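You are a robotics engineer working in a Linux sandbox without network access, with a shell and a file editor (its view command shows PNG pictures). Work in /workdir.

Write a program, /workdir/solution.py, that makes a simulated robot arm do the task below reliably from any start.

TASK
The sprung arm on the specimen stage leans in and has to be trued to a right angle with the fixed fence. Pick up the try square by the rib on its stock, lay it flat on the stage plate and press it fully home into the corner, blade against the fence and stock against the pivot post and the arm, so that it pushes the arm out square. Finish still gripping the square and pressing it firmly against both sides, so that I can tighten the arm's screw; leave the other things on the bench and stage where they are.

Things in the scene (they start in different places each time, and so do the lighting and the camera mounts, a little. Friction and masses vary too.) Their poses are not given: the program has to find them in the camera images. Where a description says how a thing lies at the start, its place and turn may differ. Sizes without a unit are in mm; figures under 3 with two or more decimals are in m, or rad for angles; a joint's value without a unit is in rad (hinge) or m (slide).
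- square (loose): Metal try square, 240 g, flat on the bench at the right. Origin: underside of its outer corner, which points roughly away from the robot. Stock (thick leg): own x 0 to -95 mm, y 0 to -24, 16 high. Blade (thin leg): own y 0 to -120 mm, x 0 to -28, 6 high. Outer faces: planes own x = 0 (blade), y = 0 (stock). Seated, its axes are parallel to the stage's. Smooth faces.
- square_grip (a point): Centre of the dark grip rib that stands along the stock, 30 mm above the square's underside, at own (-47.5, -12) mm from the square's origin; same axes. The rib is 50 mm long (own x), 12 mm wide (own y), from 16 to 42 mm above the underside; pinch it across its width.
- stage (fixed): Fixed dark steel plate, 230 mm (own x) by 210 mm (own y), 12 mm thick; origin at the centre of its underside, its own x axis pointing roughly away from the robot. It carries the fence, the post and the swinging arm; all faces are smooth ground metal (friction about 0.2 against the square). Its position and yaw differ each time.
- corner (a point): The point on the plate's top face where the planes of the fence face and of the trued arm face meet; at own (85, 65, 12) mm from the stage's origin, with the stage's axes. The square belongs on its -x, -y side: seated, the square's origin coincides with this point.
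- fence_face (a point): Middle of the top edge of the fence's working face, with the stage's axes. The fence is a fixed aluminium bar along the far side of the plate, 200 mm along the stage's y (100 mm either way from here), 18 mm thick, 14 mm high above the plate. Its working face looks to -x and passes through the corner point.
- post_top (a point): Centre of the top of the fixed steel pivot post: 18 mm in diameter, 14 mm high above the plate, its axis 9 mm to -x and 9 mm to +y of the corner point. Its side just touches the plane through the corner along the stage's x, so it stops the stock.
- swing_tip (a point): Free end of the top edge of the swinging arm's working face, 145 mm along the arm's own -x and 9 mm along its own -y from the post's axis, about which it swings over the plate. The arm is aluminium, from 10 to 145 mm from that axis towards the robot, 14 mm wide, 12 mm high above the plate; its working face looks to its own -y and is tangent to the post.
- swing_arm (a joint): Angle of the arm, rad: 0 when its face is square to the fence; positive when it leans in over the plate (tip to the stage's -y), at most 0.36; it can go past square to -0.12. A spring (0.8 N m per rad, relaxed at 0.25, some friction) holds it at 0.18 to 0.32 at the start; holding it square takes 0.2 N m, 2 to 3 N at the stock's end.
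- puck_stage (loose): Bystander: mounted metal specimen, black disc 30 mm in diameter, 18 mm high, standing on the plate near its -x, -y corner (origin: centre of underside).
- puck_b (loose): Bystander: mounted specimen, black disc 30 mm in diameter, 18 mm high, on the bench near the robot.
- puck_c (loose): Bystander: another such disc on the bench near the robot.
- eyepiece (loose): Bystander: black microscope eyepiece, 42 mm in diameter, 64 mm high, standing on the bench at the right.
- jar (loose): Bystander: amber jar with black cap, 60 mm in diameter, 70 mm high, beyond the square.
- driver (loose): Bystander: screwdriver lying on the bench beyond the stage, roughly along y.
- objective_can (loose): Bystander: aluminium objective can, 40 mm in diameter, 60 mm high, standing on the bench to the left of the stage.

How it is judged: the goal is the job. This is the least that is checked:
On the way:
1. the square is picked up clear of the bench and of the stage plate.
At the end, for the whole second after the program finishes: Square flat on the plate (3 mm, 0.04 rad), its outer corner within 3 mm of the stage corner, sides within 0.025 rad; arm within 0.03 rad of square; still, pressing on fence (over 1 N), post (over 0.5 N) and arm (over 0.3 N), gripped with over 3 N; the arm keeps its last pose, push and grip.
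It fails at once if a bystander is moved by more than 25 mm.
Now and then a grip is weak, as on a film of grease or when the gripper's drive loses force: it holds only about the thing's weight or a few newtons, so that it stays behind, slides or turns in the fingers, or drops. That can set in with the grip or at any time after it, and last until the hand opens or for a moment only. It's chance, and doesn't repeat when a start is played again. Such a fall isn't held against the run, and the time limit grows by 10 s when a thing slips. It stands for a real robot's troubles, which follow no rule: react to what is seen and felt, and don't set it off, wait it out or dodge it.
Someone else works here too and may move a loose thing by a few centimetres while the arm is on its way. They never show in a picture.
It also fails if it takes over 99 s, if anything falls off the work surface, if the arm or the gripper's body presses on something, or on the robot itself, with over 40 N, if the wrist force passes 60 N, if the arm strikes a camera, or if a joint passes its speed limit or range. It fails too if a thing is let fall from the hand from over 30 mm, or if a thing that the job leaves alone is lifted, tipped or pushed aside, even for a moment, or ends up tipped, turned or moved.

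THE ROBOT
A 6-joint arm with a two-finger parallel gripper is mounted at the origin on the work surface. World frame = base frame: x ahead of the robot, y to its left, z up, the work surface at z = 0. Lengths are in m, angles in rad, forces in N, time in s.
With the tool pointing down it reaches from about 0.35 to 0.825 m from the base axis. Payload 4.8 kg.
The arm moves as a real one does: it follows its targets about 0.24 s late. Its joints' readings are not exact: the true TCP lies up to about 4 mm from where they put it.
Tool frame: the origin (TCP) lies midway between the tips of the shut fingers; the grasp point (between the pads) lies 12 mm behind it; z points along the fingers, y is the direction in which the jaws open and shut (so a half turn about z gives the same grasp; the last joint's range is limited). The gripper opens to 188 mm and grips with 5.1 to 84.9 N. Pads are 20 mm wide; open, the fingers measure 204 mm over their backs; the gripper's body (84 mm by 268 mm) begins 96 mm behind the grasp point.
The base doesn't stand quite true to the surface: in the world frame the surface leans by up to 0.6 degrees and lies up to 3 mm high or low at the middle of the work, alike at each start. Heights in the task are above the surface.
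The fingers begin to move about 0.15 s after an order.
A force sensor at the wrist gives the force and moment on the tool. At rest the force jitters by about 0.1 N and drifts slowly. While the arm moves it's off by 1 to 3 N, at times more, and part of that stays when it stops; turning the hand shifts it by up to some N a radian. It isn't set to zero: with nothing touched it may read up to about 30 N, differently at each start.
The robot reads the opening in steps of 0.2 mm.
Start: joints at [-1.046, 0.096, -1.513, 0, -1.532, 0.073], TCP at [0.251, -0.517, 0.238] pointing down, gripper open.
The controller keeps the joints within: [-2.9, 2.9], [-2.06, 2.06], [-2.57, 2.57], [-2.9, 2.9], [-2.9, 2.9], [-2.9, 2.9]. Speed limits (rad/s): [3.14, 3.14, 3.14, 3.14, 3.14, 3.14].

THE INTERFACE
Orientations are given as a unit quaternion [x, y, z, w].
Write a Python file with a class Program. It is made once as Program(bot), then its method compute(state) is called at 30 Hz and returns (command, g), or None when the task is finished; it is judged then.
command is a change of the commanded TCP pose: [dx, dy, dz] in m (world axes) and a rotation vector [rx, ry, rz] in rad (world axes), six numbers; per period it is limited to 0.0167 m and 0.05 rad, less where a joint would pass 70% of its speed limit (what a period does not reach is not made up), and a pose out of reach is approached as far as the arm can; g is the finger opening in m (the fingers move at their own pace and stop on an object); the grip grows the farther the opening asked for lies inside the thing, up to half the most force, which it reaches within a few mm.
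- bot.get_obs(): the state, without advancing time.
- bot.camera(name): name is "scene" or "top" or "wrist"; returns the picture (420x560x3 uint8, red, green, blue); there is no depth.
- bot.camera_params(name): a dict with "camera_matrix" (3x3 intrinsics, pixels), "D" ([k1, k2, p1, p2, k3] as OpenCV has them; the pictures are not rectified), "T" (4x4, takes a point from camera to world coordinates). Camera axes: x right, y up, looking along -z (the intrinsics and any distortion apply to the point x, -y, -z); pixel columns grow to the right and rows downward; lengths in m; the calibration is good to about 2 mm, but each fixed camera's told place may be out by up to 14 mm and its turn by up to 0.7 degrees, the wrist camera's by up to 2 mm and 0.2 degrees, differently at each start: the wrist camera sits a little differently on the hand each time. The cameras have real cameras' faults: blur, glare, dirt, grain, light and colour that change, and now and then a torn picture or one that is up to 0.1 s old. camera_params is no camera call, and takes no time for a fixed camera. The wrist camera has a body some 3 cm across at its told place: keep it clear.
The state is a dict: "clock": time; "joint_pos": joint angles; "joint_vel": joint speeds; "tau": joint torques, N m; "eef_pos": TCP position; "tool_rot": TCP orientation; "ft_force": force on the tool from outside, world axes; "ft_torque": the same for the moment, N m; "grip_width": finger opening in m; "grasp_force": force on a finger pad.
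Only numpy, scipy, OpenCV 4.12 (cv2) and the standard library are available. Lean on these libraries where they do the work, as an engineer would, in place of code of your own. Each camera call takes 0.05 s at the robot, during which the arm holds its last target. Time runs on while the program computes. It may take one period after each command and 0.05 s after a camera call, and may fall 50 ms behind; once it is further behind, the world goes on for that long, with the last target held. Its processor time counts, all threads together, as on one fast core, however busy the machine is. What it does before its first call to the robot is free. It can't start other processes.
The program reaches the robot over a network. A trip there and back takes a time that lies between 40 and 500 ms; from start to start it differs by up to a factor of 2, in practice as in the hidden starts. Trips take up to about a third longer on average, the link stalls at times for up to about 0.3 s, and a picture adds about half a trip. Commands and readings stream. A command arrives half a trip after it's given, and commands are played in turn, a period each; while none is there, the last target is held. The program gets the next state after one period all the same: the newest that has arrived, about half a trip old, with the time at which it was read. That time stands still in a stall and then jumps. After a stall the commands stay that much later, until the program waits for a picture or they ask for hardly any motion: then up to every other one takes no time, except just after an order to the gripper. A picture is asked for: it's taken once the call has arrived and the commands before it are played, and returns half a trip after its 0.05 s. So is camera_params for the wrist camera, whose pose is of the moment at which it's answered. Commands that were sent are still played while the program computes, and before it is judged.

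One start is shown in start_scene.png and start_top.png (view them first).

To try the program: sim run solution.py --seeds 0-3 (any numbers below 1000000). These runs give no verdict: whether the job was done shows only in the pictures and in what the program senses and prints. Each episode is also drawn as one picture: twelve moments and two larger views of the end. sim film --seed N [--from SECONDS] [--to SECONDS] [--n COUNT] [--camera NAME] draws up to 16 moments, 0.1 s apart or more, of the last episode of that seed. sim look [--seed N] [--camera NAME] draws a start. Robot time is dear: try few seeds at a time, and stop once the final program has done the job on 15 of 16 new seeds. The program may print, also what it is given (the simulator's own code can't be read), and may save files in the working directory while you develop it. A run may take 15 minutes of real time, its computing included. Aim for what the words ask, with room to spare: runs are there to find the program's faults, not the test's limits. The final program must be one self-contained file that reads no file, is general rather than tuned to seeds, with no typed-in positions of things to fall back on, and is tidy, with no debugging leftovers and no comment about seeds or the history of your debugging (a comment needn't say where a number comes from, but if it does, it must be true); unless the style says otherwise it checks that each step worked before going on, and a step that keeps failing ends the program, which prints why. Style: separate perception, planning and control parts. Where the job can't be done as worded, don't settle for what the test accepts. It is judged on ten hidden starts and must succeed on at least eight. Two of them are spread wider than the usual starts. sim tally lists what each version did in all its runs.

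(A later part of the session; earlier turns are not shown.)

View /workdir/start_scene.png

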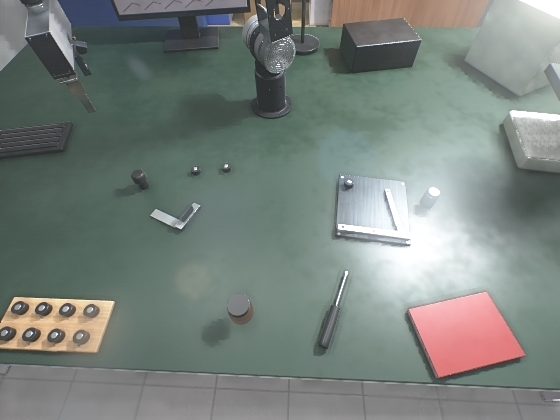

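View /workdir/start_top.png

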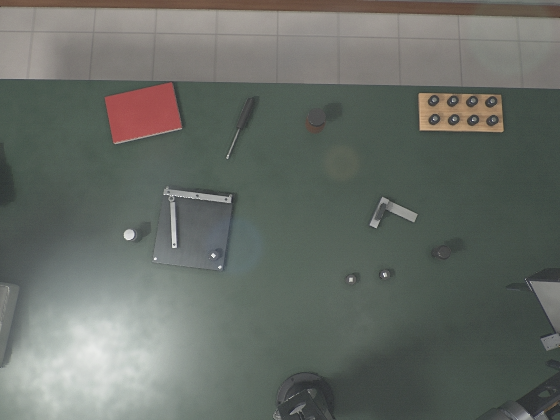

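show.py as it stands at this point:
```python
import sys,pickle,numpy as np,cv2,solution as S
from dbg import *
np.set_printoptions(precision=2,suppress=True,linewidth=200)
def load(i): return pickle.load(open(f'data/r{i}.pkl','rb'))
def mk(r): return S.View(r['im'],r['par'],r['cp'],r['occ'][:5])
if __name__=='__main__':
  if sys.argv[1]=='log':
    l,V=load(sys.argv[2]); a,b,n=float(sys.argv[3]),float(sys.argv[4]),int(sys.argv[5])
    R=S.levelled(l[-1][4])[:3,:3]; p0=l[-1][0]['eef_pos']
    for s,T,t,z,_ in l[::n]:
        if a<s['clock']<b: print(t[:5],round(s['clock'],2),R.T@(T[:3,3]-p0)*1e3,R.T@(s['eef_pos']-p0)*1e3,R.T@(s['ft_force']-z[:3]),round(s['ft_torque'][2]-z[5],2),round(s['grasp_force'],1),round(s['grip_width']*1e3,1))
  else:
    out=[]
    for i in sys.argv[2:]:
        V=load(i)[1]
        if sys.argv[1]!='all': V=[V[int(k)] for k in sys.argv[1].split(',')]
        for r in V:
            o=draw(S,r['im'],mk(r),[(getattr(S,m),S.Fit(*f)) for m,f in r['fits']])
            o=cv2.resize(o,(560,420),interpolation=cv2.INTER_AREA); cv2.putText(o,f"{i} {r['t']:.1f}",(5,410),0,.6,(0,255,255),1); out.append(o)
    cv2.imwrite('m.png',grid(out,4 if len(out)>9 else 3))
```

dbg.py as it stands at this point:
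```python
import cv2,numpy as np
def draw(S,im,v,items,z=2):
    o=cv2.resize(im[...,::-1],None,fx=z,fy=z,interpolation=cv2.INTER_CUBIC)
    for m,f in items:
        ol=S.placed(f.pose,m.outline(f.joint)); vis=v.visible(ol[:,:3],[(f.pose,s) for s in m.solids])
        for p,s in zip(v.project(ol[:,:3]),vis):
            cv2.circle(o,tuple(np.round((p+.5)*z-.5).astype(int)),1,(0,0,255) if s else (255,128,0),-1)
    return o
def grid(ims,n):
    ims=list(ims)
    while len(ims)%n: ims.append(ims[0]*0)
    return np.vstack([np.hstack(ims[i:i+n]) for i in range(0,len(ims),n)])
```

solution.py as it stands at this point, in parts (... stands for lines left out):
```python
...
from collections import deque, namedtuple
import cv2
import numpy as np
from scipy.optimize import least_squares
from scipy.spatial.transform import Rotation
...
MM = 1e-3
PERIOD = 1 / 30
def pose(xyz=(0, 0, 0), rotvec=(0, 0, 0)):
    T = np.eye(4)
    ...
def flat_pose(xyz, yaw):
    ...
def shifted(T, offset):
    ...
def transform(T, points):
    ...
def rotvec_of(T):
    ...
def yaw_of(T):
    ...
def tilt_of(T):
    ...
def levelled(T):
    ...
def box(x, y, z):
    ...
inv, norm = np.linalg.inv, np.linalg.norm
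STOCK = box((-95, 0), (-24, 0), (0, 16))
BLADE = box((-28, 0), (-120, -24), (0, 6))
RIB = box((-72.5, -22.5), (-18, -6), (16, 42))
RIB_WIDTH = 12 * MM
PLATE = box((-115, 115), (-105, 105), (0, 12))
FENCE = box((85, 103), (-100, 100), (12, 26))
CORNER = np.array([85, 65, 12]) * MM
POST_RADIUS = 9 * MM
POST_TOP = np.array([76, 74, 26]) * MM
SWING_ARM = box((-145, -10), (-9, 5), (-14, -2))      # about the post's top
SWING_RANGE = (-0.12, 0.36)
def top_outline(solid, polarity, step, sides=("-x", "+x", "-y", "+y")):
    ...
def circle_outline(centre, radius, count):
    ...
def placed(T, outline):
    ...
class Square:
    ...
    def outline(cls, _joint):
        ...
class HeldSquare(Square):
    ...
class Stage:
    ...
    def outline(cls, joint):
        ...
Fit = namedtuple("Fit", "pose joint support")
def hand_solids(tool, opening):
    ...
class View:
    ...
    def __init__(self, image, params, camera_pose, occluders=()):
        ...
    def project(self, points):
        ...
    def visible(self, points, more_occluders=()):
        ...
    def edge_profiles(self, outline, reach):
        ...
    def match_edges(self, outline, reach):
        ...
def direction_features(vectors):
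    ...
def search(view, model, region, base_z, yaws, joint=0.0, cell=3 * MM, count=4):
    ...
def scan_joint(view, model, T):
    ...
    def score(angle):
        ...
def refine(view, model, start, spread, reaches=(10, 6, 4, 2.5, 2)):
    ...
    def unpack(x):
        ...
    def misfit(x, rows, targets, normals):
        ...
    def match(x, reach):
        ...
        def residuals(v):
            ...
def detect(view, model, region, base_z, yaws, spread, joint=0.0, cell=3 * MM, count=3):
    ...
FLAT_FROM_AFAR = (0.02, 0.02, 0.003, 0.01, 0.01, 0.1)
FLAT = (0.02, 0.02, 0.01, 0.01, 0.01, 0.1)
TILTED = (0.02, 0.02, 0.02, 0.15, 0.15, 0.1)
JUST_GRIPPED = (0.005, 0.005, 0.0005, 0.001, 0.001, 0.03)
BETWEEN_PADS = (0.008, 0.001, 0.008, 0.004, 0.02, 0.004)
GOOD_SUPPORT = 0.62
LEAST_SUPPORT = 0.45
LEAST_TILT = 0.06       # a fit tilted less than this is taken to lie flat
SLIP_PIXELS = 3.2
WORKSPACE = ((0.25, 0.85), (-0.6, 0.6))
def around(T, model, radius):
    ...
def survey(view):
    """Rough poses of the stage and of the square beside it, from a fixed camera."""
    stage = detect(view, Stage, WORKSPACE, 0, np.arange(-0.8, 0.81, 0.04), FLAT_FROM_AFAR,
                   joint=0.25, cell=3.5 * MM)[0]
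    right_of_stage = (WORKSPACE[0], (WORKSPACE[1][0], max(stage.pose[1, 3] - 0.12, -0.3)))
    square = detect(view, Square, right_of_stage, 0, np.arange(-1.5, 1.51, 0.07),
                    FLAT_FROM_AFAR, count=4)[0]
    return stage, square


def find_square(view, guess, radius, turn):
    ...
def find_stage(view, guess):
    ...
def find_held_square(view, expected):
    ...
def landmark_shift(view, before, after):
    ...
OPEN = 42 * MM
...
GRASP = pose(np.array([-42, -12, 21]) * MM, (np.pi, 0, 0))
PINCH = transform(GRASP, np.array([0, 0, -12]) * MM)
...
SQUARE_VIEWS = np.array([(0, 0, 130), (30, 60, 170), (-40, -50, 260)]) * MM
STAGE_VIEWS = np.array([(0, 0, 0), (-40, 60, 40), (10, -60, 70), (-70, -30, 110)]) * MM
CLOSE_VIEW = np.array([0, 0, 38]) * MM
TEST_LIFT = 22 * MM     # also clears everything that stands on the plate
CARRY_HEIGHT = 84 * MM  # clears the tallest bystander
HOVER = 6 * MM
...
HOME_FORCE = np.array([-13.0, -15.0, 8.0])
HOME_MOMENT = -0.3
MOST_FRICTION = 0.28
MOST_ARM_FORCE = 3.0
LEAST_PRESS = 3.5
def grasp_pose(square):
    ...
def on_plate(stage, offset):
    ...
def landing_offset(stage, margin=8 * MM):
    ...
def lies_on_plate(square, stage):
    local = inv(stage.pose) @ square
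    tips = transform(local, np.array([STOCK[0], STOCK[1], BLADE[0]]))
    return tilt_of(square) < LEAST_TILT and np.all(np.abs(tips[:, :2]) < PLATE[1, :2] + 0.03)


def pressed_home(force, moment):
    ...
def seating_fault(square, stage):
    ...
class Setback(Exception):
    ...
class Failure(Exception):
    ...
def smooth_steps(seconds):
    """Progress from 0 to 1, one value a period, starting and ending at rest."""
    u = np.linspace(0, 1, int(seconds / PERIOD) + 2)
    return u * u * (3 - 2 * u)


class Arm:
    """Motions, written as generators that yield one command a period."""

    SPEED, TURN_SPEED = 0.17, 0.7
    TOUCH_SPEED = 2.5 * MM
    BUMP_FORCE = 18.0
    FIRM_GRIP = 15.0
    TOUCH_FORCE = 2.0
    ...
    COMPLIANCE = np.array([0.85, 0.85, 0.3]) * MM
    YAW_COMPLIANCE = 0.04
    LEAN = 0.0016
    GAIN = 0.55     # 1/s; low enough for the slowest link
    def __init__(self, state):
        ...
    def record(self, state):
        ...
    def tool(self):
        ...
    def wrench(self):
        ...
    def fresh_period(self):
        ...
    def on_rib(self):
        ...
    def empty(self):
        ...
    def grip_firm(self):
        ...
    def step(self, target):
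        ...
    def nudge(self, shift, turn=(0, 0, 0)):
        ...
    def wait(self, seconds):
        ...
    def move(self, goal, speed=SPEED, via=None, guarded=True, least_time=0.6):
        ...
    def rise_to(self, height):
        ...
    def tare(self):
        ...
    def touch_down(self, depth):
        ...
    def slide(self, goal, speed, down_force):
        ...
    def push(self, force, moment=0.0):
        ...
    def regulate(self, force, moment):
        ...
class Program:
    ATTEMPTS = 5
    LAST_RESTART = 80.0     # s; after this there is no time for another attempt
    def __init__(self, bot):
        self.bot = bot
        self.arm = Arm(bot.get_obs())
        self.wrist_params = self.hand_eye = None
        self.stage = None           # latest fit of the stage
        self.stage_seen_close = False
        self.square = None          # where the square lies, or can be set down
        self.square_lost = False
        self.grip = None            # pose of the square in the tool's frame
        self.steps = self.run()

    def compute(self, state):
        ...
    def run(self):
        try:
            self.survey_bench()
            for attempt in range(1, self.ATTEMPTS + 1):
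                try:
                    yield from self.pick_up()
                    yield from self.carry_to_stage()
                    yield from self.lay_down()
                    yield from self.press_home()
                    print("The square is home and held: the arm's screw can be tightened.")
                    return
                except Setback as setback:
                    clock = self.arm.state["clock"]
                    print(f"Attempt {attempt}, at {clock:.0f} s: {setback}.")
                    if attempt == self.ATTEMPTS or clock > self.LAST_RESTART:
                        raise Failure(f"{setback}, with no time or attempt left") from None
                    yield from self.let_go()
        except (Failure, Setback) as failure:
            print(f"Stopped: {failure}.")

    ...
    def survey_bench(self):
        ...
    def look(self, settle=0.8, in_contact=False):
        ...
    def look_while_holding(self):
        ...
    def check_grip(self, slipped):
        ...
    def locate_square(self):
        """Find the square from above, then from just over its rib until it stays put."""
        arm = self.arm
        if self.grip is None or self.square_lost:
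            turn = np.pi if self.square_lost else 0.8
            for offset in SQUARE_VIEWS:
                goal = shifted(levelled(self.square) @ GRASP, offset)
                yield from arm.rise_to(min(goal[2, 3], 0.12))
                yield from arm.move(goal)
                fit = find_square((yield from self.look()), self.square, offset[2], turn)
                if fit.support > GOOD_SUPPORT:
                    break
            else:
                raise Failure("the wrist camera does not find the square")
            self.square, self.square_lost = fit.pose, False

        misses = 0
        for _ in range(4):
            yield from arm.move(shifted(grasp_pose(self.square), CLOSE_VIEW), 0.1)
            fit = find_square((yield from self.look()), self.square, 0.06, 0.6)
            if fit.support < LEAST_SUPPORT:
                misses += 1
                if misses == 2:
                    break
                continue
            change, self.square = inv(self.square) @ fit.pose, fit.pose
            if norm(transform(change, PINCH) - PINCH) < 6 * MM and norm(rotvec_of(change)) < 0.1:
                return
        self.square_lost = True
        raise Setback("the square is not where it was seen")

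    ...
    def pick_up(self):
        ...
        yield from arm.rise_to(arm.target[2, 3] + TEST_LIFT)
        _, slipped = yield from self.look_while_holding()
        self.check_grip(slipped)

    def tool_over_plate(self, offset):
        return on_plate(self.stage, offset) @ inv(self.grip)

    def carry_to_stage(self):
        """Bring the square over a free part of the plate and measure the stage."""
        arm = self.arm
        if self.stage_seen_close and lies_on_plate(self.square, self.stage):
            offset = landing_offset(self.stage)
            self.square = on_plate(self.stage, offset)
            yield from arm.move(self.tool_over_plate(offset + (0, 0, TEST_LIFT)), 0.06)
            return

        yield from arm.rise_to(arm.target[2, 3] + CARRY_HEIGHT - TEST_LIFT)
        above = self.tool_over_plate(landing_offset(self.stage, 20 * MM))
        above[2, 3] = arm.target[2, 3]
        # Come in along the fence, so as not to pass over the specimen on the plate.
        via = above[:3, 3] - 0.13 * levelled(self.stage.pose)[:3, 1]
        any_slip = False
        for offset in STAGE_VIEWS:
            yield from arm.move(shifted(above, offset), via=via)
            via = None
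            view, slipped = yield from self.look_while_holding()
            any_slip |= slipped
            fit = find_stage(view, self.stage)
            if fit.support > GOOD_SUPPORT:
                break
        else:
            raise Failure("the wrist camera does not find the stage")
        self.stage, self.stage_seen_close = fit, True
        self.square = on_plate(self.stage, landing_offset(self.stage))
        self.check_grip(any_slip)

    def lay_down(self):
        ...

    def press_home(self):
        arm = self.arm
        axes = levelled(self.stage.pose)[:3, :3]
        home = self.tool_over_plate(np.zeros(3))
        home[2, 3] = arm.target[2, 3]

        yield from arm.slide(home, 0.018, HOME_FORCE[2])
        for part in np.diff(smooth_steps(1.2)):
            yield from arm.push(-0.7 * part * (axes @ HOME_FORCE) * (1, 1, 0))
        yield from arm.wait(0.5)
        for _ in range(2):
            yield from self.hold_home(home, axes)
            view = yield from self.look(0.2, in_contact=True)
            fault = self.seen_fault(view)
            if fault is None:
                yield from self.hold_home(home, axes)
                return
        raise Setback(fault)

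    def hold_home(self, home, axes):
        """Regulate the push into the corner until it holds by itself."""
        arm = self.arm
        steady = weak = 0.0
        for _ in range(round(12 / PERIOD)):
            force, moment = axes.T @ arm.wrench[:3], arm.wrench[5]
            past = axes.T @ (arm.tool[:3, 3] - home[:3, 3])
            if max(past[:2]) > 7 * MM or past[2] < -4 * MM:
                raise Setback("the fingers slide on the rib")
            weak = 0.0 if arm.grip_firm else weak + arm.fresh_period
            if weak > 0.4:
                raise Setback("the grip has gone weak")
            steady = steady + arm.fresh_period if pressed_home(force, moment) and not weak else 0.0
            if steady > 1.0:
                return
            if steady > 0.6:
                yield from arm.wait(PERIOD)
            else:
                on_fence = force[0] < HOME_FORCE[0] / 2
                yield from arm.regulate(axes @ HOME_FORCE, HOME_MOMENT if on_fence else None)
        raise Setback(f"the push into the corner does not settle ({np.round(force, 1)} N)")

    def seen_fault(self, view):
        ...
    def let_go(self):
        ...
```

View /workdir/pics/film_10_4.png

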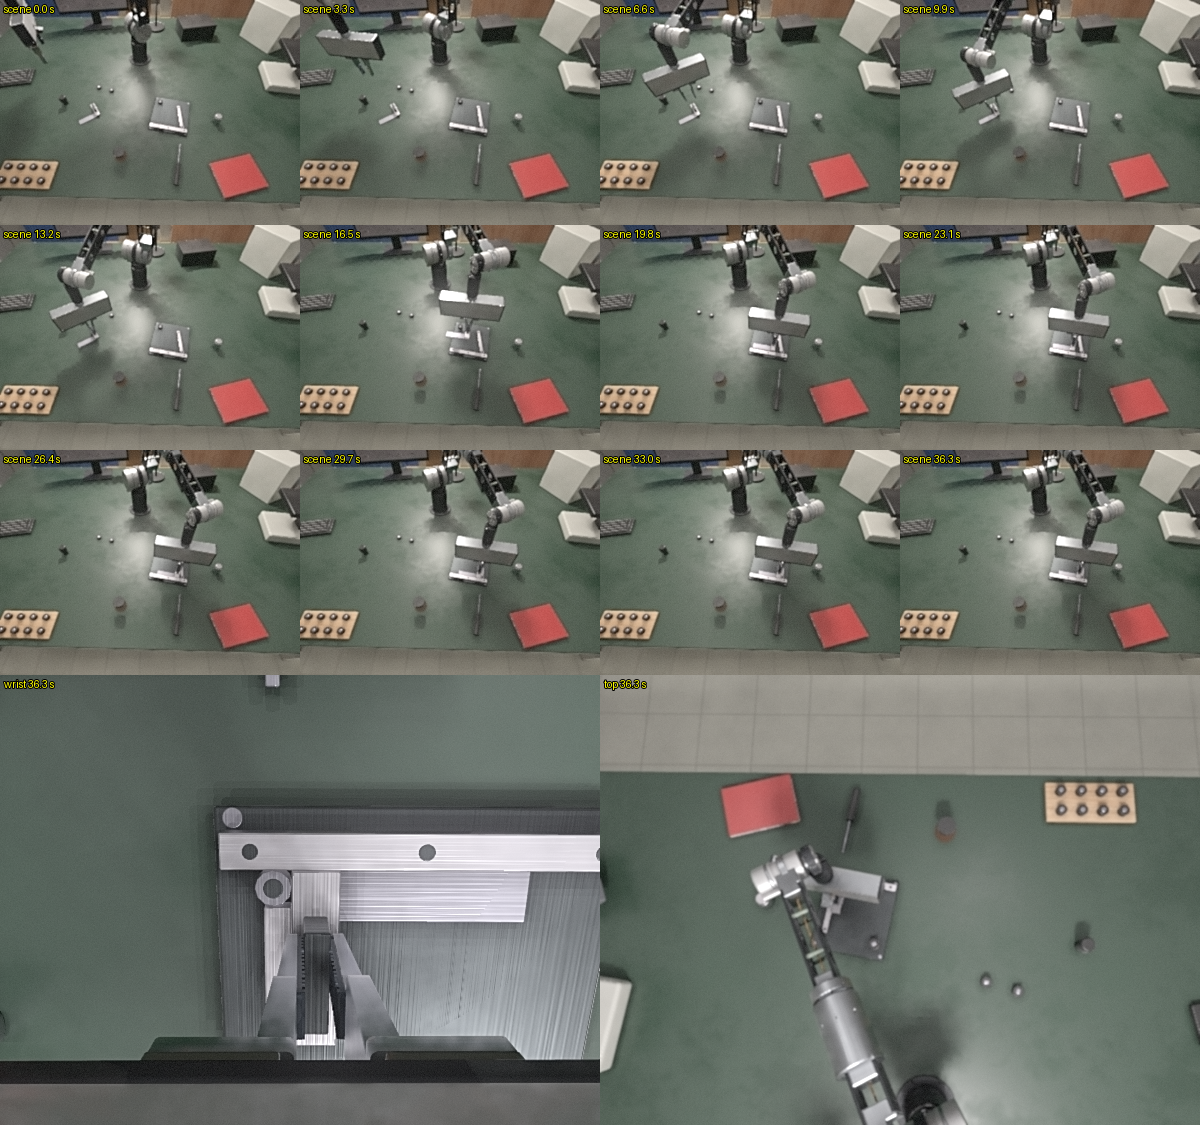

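```bash
cd /workdir; cat > ed.py <<'E'
s=open('solution.py').read()
def rep(a,b):
    global s
    assert a in s,a
    s=s.replace(a,b)
def between(a,b,new):
    global s
    i=s.index(a); j=s.index(b,i); s=s[:i]+new+s[j:]
def save(): open('solution.py','w').write(s)
E
python3 - <<'E'
from ed import *
between("        yield from arm.slide(home","        for _ in range(2):",'''        # The post comes first, while the blade does not yet rub on the fence.
        yield from arm.slide(shifted(home, -1.5 * MM * axes[:, 0]), 0.018, HOME_FORCE[2])
        for axis in (1, 0):
            for part in np.diff(smooth_steps(0.9)):
                yield from arm.push(-0.7 * part * HOME_FORCE[axis] * axes[:, axis])
        yield from arm.wait(0.3)
''')
rep('''            steady = steady + arm.fresh_period if pressed_home(force, moment) and not weak else 0.0
''','''            good = pressed_home(force, moment) and past[2] < 1.2 * MM and not weak
            steady = steady + arm.fresh_period if good else 0.0
''')
rep('''    return tilt_of(square) < LEAST_TILT and np.all(np.abs(tips[:, :2]) < PLATE[1, :2] + 0.03)
''','''    return (tilt_of(square) < LEAST_TILT and local[2, 3] > CORNER[2] / 2
            and np.all(np.abs(tips[:, :2]) < PLATE[1, :2] + 0.03))
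''')
rep('''        self.square_lost = False
''','''        self.square_lost = True     # it has to be searched for from high up
''')
between("        if self.grip is None or self.square_lost:","            for offset in SQUARE_VIEWS","        if self.square_lost:\n")
rep("self.square, offset[2], turn)","self.square, offset[2], np.pi)")
save()
E
cat solution.py hook.py > dev.py; sim run dev.py --seeds 10-15
```

```text
seed 10: ran (34.32 s, 2.16 s of it while the program computed)
  peaks (forces smoothed over 0.04 s; joint_speed as a share of its limit): {'wrist_N': 22.21, 'joint_speed': 0.21}
  printed:
      0.0 top stage [471.7  78.3  -0.5] [-0.    -0.    -0.213] j0.248 s0.92
      0.0 top sq [ 528.  -168.4    0.4] [-0.004 -0.002 -0.055] j0.000 s0.87
      5.7 find_square [ 533.1 -168.8    5.6] [ 0.     0.    -0.052] j0.000 s0.99
      8.4 find_square [ 533.1 -168.9    6. ] [ 0.     0.    -0.054] j0.000 s0.91
      13.3 find_held_square [-0.1  0.  -0.7] [ 0.    -0.002  0.001] j0.000 s0.95
           shift 0.9px grip 42.4
      16.8 find_held_square [-0.4 -0.2 -0.8] [ 0.    -0.006  0.002] j0.000 s0.78
           shift 0.8px grip 42.4
      16.8 find_stage [474.8  79.9   2.4] [ 0.002  0.    -0.204] j0.245 s0.95
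      19.4 find_held_square [0.2 0.7 0.5] [ 0.    -0.004  0.001] j0.000 s0.86
           shift 1.3px grip 42.4
      31.8 seat [0.  0.4 1.4] [0.001 0.002 0.002] j0.245 s0.96
    The square is home and held: the arm's screw can be tightened.
      end 4038_675 [-13.1163 -15.0994  11.8107] -0.28 grip 42.5 tilt [0.0036 0.0046] held [-0.3  2.  -0. ]
seed 11: ran (36.28 s, 1.93 s of it while the program computed)
  peaks (forces smoothed over 0.04 s; joint_speed as a share of its limit): {'wrist_N': 23.78, 'joint_speed': 0.35}
  printed:
      0.0 top stage [449.2 214.8  -0.4] [-0.     0.    -0.277] j0.206 s0.92
      0.0 top sq [ 471.8 -297.     0.1] [-0.003  0.     0.916] j0.000 s0.83
      5.7 find_square [ 487.  -295.6    9.1] [0.    0.    0.914] j0.000 s0.97
      8.4 find_square [ 487.  -295.6    8.4] [0.   0.   0.91] j0.000 s0.91
      13.4 find_held_square [-0.3 -0.3 -1.8] [ 0.    -0.001 -0.   ] j0.000 s0.90
           shift 1.2px grip 42.4
      18.8 find_held_square [-0.5 -0.9 -1.8] [-0.     0.005 -0.001] j0.000 s0.88
           shift 1.8px grip 42.4
      18.8 find_stage [465.3 217.3   2.1] [-0.002 -0.    -0.281] j0.209 s0.94
      21.6 find_held_square [-0.1 -0.3 -0.6] [-0.001  0.008 -0.002] j0.000 s0.87
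           shift 0.6px grip 42.4
      33.7 seat [-0.3  0.3  3. ] [0.001 0.011 0.005] j0.209 s0.91
    The square is home and held: the arm's screw can be tightened.
      end 3690_737 [-12.7158 -15.2636  12.0834] -0.28 grip 42.5 tilt [-0.0003  0.0043] held [-0.5  0.1 -0.3]
seed 12: ran (37.77 s, 2.84 s of it while the program computed)
  peaks (forces smoothed over 0.04 s; joint_speed as a share of its limit): {'wrist_N': 24.68, 'joint_speed': 0.42}
  printed:
      0.0 top stage [513.1 273.5  -0.1] [ 0.    -0.    -0.198] j0.231 s0.93
      0.0 top sq [573.1 -40.6  -0. ] [-0.002 -0.     1.005] j0.000 s0.84
      6.7 find_square [575.7 -46.9   5.3] [0.    0.    1.014] j0.000 s0.99
      9.5 find_square [575.6 -47.3   5. ] [0.    0.    1.015] j0.000 s0.90
      14.4 find_held_square [ 0.   0.3 -0.1] [ 0.     0.001 -0.   ] j0.000 s0.90
           shift 0.7px grip 42.4
      18.7 find_held_square [0.6 0.8 1.9] [-0.     0.002  0.001] j0.000 s0.80
           shift 1.9px grip 42.4
      18.7 find_stage [514.7 267.7   4.2] [ 0.002 -0.    -0.191] j0.235 s0.93
      21.3 find_held_square [0.7 1.  2.1] [-0.     0.006 -0.001] j0.000 s1.00
           shift 2.3px grip 42.4
      35.2 seat [-0.5  0.1  0.5] [-0.006  0.011  0.001] j0.235 s0.91
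    The square is home and held: the arm's screw can be tightened.
      end 3818_894 [-11.3458 -14.1516  10.7126] -0.29 grip 42.5 tilt [-0.0025  0.0057] held [-0.3  0.   0.1]
seed 13: ran (46.56 s, 2.67 s of it while the program computed)
  peaks (forces smoothed over 0.04 s; joint_speed as a share of its limit): {'wrist_N': 24.12, 'joint_speed': 0.34}; upsets: ['square was moved 32 mm at 3.7 s']
  printed:
      0.0 top stage [512.8 223.    0.3] [ 0.001 -0.    -0.144] j0.198 s0.93
      0.0 top sq [ 525.4 -120.3    0.6] [-0.003 -0.002  0.841] j0.000 s0.85
      5.8 find_square [ 499.5 -153.8    7.2] [0.    0.    0.843] j0.000 s0.97
      8.8 find_square [ 499.1 -154.     6.7] [0.    0.    0.844] j0.000 s0.89
      13.8 find_held_square [-0.7  1.2 -1.7] [0.    0.019 0.001] j0.000 s0.89
           shift 4.2px grip 42.4
      14.3 find_held_square [-0.7  1.3 -1.7] [0.    0.02  0.001] j0.000 s0.89
           shift 4.2px grip 42.4
    Attempt 1, at 14 s: the square slipped in the fingers.
      18.6 find_square [ 502.4 -155.9    7.1] [0.   0.   0.84] j0.000 s0.95
      23.7 find_held_square [-0.1  0.2 -0.3] [0.    0.007 0.001] j0.000 s0.90
           shift 0.8px grip 42.4
      28.2 find_held_square [0.8 0.9 0.9] [ 0.     0.008 -0.001] j0.000 s0.72
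           shift 2.5px grip 42.4
      28.2 find_stage [502.2 213.7   5. ] [ 0.004 -0.002 -0.142] j0.205 s0.97
      30.8 find_held_square [0.3 0.8 1. ] [0.    0.004 0.001] j0.000 s0.95
           shift 1.7px grip 42.4
      44.0 seat [-0.2  0.4  1.3] [-0.007 -0.004  0.003] j0.205 s0.94
    The square is home and held: the arm's screw can be tightened.
      end 4006_819 [-11.4341 -14.0084  10.575 ] -0.29 grip 42.5 tilt [-0.0054  0.0023] held [-0.6 -0.8  0.2]
seed 14: ran (35.4 s, 2.14 s of it while the program computed)
  peaks (forces smoothed over 0.04 s; joint_speed as a share of its limit): {'wrist_N': 21.3, 'joint_speed': 0.15}
  printed:
      0.0 top stage [585.4 213.4  -0.1] [0.    0.    0.226] j0.263 s0.91
      0.0 top sq [646.1 -87.8   0.2] [-0.004 -0.001 -0.117] j0.000 s0.84
      6.0 find_square [649.3 -99.1   5.8] [ 0.     0.    -0.125] j0.000 s0.92
      8.7 find_square [649.1 -99.2   5.8] [ 0.     0.    -0.125] j0.000 s0.93
      13.6 find_held_square [-0.2  0.1 -0.8] [0.001 0.007 0.002] j0.000 s0.89
           shift 1.1px grip 42.4
      17.5 find_held_square [-0.1  0.1 -0.2] [ 0.001 -0.002  0.002] j0.000 s0.87
           shift 0.6px grip 42.4
      17.5 find_stage [590.5 202.4   3.9] [-0.004 -0.001  0.219] j0.265 s0.95
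      20.1 find_held_square [-0.3  0.3 -0.1] [0.001 0.    0.002] j0.000 s0.87
           shift 0.7px grip 42.4
      32.9 seat [-0.2  0.2  2.4] [ 0.015  0.008 -0.002] j0.265 s0.94
    The square is home and held: the arm's screw can be tightened.
      end 3964_885 [-11.7421 -14.6106   9.7688] -0.29 grip 42.6 tilt [0.0054 0.0045] held [-0.1 -0.2  0.1]
seed 15: ran (33.7 s, 1.88 s of it while the program computed)
  peaks (forces smoothed over 0.04 s; joint_speed as a share of its limit): {'wrist_N': 24.37, 'joint_speed': 0.33}
  printed:
      0.0 top stage [553.  168.8   0.1] [ 0.    -0.001 -0.268] j0.254 s0.94
      0.0 top sq [602.5 -53.7  -0. ] [-0.001 -0.001  0.406] j0.000 s0.83
      5.8 find_square [603.1 -55.8   8. ] [0.    0.    0.395] j0.000 s0.83
      8.3 find_square [603.5 -55.8   6.9] [0.    0.    0.395] j0.000 s0.80
      13.3 find_held_square [0.3 0.4 0.3] [-0.     0.001  0.001] j0.000 s0.72
           shift 1.0px grip 42.4
      16.8 find_held_square [-0.2 -0.  -2. ] [ 0.     0.001 -0.001] j0.000 s0.86
           shift 2.0px grip 42.4
      16.8 find_stage [555.3 166.5   5. ] [-0.006 -0.001 -0.269] j0.257 s0.96
      19.5 find_held_square [-0.2  0.2 -1.4] [-0.     0.001 -0.001] j0.000 s0.87
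           shift 1.8px grip 42.4
      31.2 seat [-0.1 -1.   1.6] [ 0.007  0.006 -0.004] j0.257 s0.94
    The square is home and held: the arm's screw can be tightened.
      end 3782_849 [-12.2222 -14.7306  14.4175] -0.28 grip 42.5 tilt [-0.0058  0.0018] held [0.1 1.9 0.4]
seed 10 drawn, picture: /workdir/pics/film_16_10.png
seed 11 drawn, picture: /workdir/pics/film_16_11.png
seed 12 drawn, picture: /workdir/pics/film_16_12.png
seed 13 drawn, picture: /workdir/pics/film_16_13.png
seed 14 drawn, picture: /workdir/pics/film_16_14.png
seed 15 drawn, picture: /workdir/pics/film_16_15.png
6 run
```

```bash
cd /workdir; python3 show.py 2,4,-3,-1 3782_849 4006_819 3818_894 3690_737; python3 - <<'E'
import cv2,numpy as np
from dbg import grid
cv2.imwrite('m2.png',grid([cv2.imread(f'pics/film_16_{i}.png')[760:1060,150:600] for i in range(10,16)],3))
E
```

View /workdir/m.png

View /workdir/m2.png

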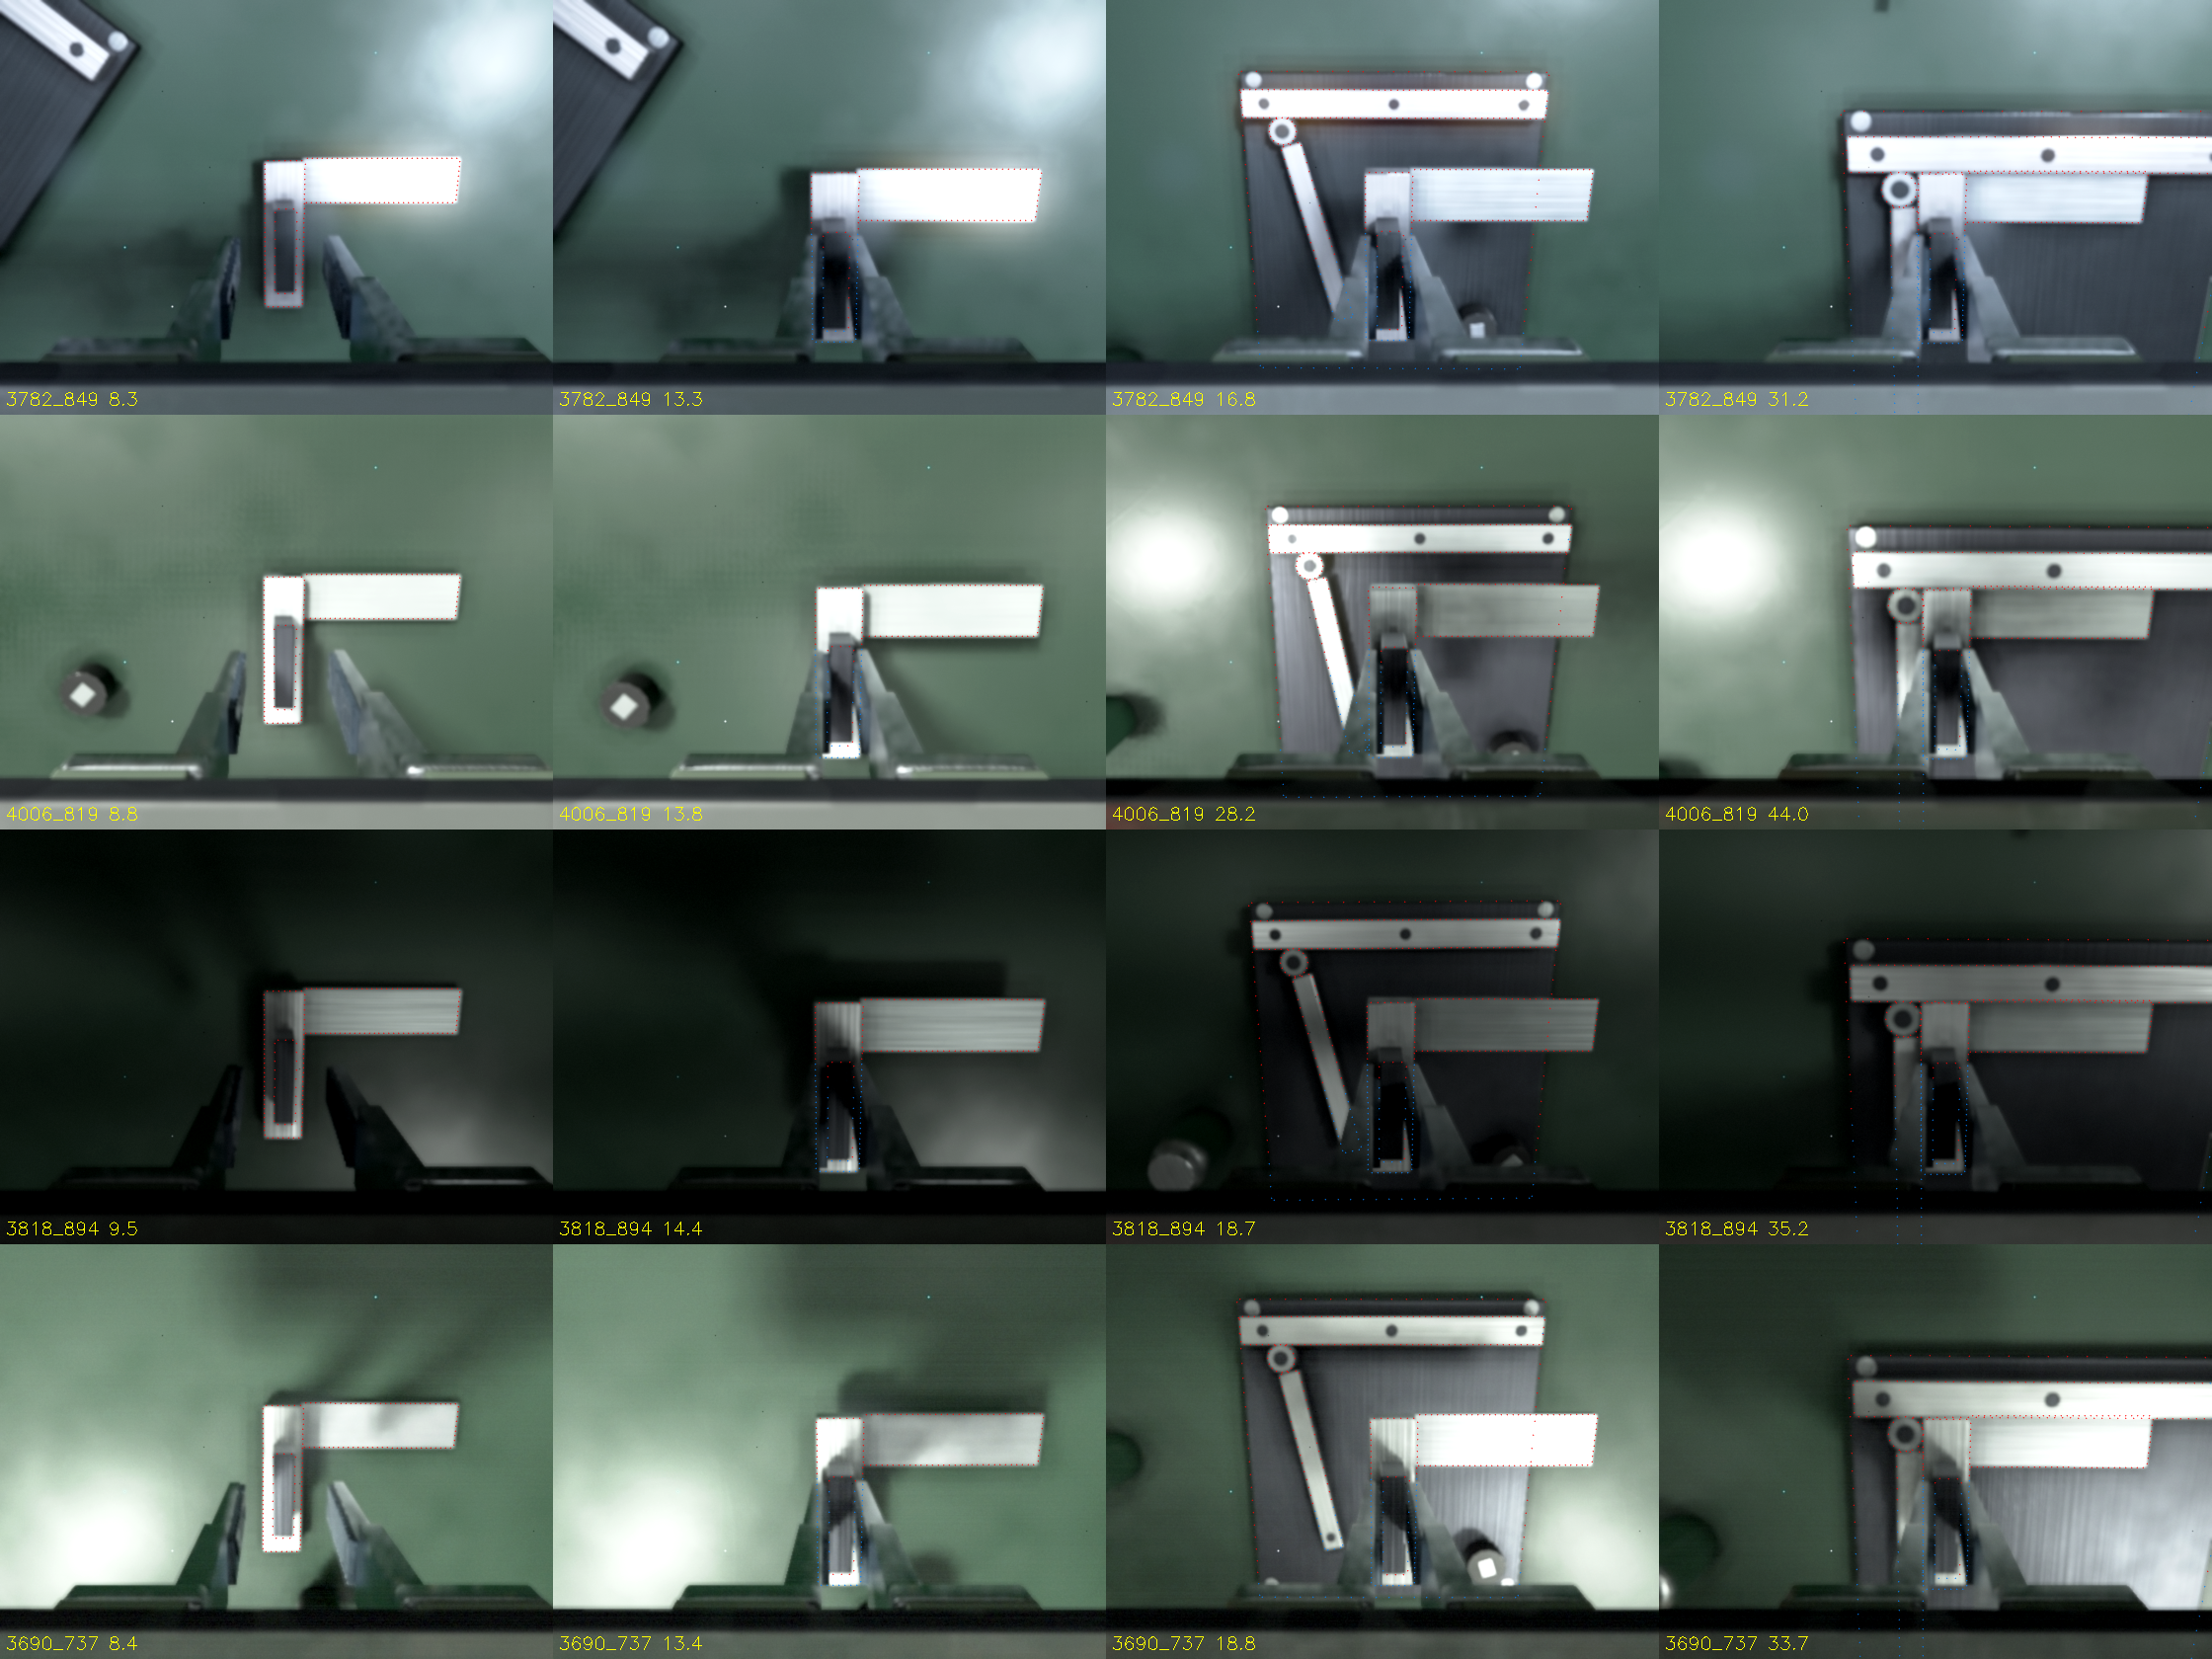

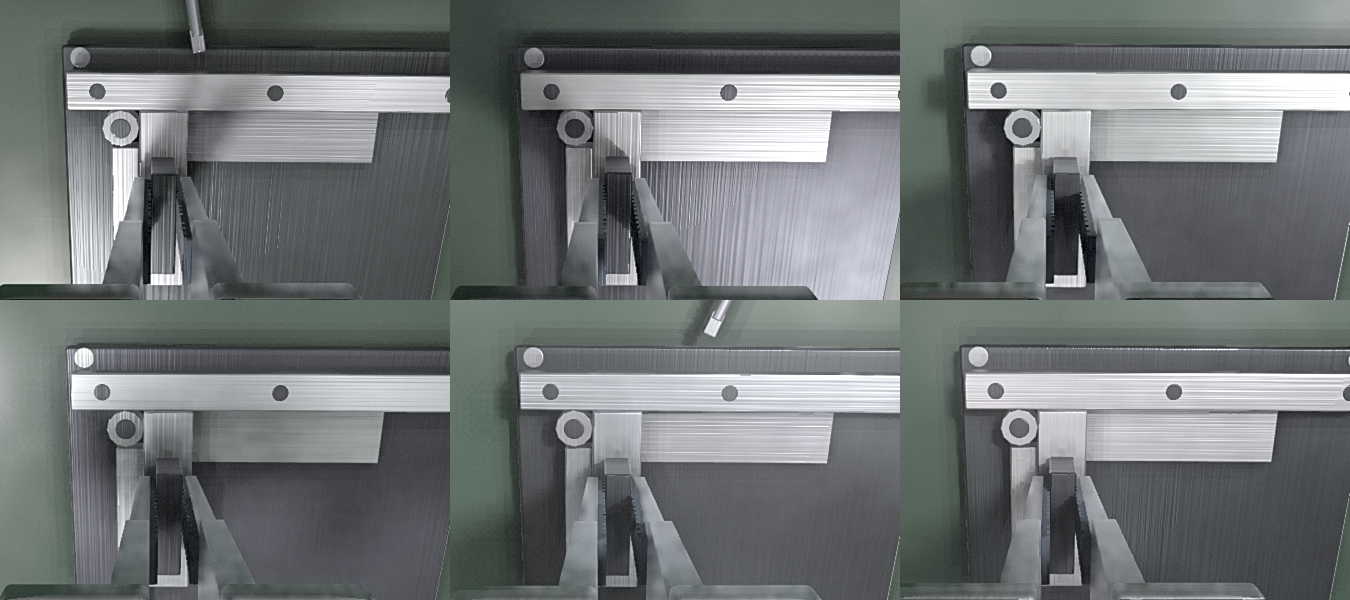

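```bash
cd /workdir; python3 show.py log 4006_819 10.2 13 3 | cut -c1-12,38-; python3 show.py 2,3,4,6,7,8 4006_819
```

View /workdir/m.png

```text
pick_ 10.29  [  -7.33 -460.      1.7 ] [-8.37 36.12  9.37] -0.79 0.0 42.0
pick_ 10.4 [[  -7.37 -460.01   -2.16] [-8.17 35.99  9.25] -0.8 0.0 42.0
pick_ 10.48  [  -7.41 -460.04   -4.65] [-8.   35.85  9.1 ] -0.78 0.0 42.0
pick_ 10.6 [[  -7.41 -460.05   -7.14] [-7.89 35.4   9.06] -0.78 0.0 42.0
pick_ 10.7 [[  -7.39 -460.07   -8.29] [-7.91 36.03  9.3 ] -0.78 0.0 42.0
pick_ 10.81  [  -7.37 -460.08   -8.88] [-7.8  36.1   8.58] -0.79 0.0 42.0
pick_ 10.88  [  -7.35 -460.09   -9.08] [-8.14 36.1   8.82] -0.78 0.0 42.0
pick_ 11.0 [[  -7.38 -460.09   -9.24] [-7.77 36.24  8.83] -0.79 0.0 42.0
pick_ 11.1 [[  -7.37 -460.09   -9.31] [-7.97 36.09  8.98] -0.78 0.0 36.7
pick_ 11.19  [  -7.38 -460.09   -9.35] [-7.82 36.09  8.95] -0.79 0.0 17.7
pick_ 11.31  [  -7.16 -460.15   -9.27] [-8.28 36.23  9.51] -0.79 42.4 11.8
pick_ 11.4 [[  -7.13 -460.16   -9.26] [-8.18 36.3   9.34] -0.79 42.4 11.8
pick_ 11.88  [  -7.11 -460.14   -9.24] [-8.14 36.04  9.93] -0.78 28.3 11.8
pick_ 11.97  [  -7.11 -460.14   -9.25] [-8.28 36.26  9.86] -0.77 28.3 11.8
pick_ 12.1 [[  -7.13 -460.13   -9.26] [-8.13 36.32  9.92] -0.77 28.3 11.8
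pick_ 12.19  [  -7.11 -460.15   -9.24] [-8.32 35.99  9.82] -0.77 28.3 11.8
pick_ 12.29  [  -7.11 -460.15   -9.24] [-8.09 36.51  9.76] -0.78 28.3 11.8
pick_ 12.39  [  -7.34 -460.14   -9.19] [-7.31 35.84  9.66] -0.77 28.3 11.8
pick_ 12.49  [  -9.99 -459.73   -8.63] [-7.55 35.82  8.97] -0.79 28.3 11.8
pick_ 12.59  [ -11.94 -458.89   -5.22] [-8.34 36.1   5.79] -0.79 28.3 11.8
pick_ 12.68  [ -11.68 -458.91    0.33] [-8.29 36.05  6.96] -0.79 42.4 11.8
pick_ 12.78  [  -9.73 -459.25    5.69] [-7.83 36.52  7.11] -0.79 42.4 11.8
pick_ 12.89  [  -8.55 -459.43    9.29] [-7.77 36.29  7.21] -0.8 42.4 11.8
pick_ 12.97  [  -8.2  -459.5    10.69] [-8.26 36.58  7.27] -0.79 42.4 11.8
```

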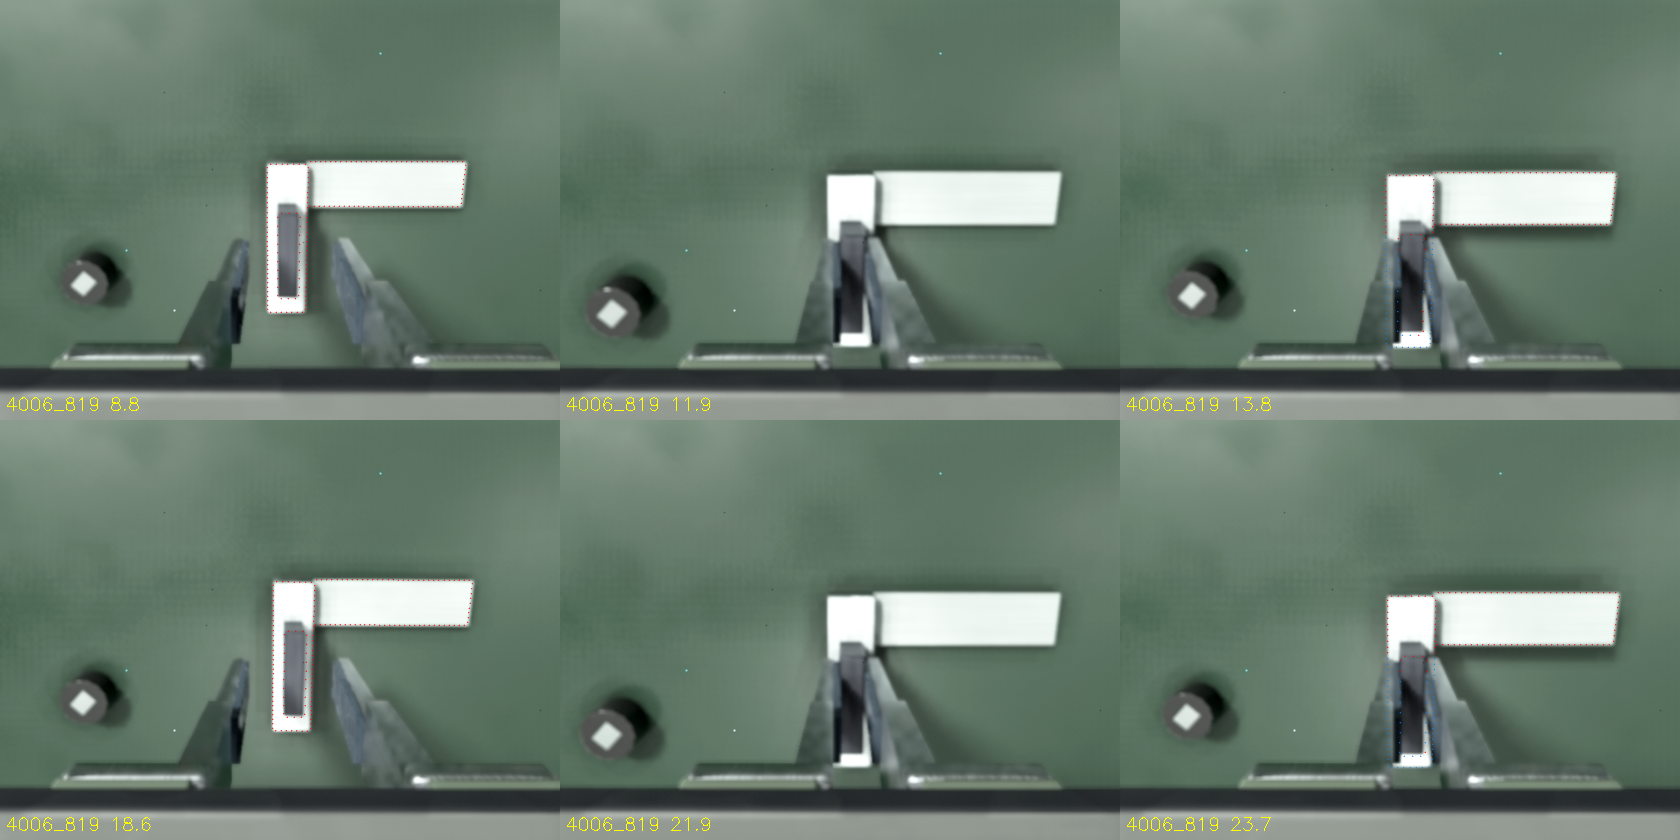

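```bash
cd /workdir; python3 - <<'E'
from ed import *
rep("FIRM_GRIP = 15.0","FIRM_GRIP = 34.0        # a sound grip gives half the gripper's most force, 42 N")
rep('''CARRY_HEIGHT - TEST_LIFT)
''','''CARRY_HEIGHT - TEST_LIFT)
        self.check_grip(slipped=False)
''')
rep("np.arange(-1.5, 1.51, 0.07)","np.arange(-1.8, 1.81, 0.07)")
rep("self.square, offset[2], np.pi)","self.square, offset[2], 2.0)")
save()
E
cat > inj.py <<'E'
def _inj(s,r):
    if r is None: return r
    if s.tag=='carry_to_stage' and not hasattr(s,'n'):
        loc=inv(s.stage.pose)@s.arm.target@s.grip
        if loc[1,3]>YDROP: s.n=0; print('INJECT',loc[:3,3])
    if hasattr(s,'n'):
        s.n+=1
        if s.n<7: return r[0],0.02
    return r
Program.inject=_inj
E
(cat solution.py hook.py; echo YDROP=-0.085; cat inj.py) > dev.py; sim run dev.py --seeds 10
```

```text
seed 10: ran (46.5 s, 2.16 s of it while the program computed)
  peaks (forces smoothed over 0.04 s; joint_speed as a share of its limit): {'wrist_N': 22.19, 'joint_speed': 0.22}
  printed:
      0.0 top stage [471.7  78.3  -0.5] [-0.    -0.    -0.213] j0.248 s0.92
      0.0 top sq [ 528.  -168.4    0.4] [-0.004 -0.002 -0.055] j0.000 s0.87
      5.2 find_square [ 533.2 -168.7    5.8] [ 0.     0.    -0.052] j0.000 s0.99
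      7.7 find_square [ 533.1 -168.8    6. ] [ 0.     0.    -0.054] j0.000 s0.92
      12.5 find_held_square [-0.1 -0.  -0.8] [ 0.    -0.002  0.001] j0.000 s0.94
           shift 0.9px grip 42.4
    INJECT [ 0.072  -0.0844  0.0903]
    Attempt 1, at 15 s: the square fell out of the fingers.
      18.7 find_square [533.1 -18.   17.4] [ 0.105 -0.018 -0.161] j0.000 s0.88
      21.2 find_square [533.5 -18.8  18.6] [ 0.118 -0.019 -0.169] j0.000 s0.86
      26.0 find_held_square [0.4 0.4 1.1] [-0.    -0.007 -0.001] j0.000 s0.84
           shift 0.9px grip 42.4
      29.0 find_held_square [-0.3 -0.5 -0.4] [-0.    -0.005  0.001] j0.000 s0.77
           shift 1.2px grip 42.4
      29.0 find_stage [474.5  79.9   2.4] [ 0.002  0.    -0.205] j0.246 s0.96
      31.8 find_held_square [0.4 0.4 0.8] [-0.     0.002 -0.002] j0.000 s0.82
           shift 1.0px grip 42.4
      44.0 seat [-0.2  0.4  1.6] [0.005 0.005 0.005] j0.246 s0.96
    The square is home and held: the arm's screw can be tightened.
      end 4038_675 [-12.5613 -15.1586  11.9661] -0.28 grip 42.6 tilt [0.0055 0.0048] held [-0.6  2.2  0.1]
seed 10 drawn, picture: /workdir/pics/film_17_10.png
1 run
```

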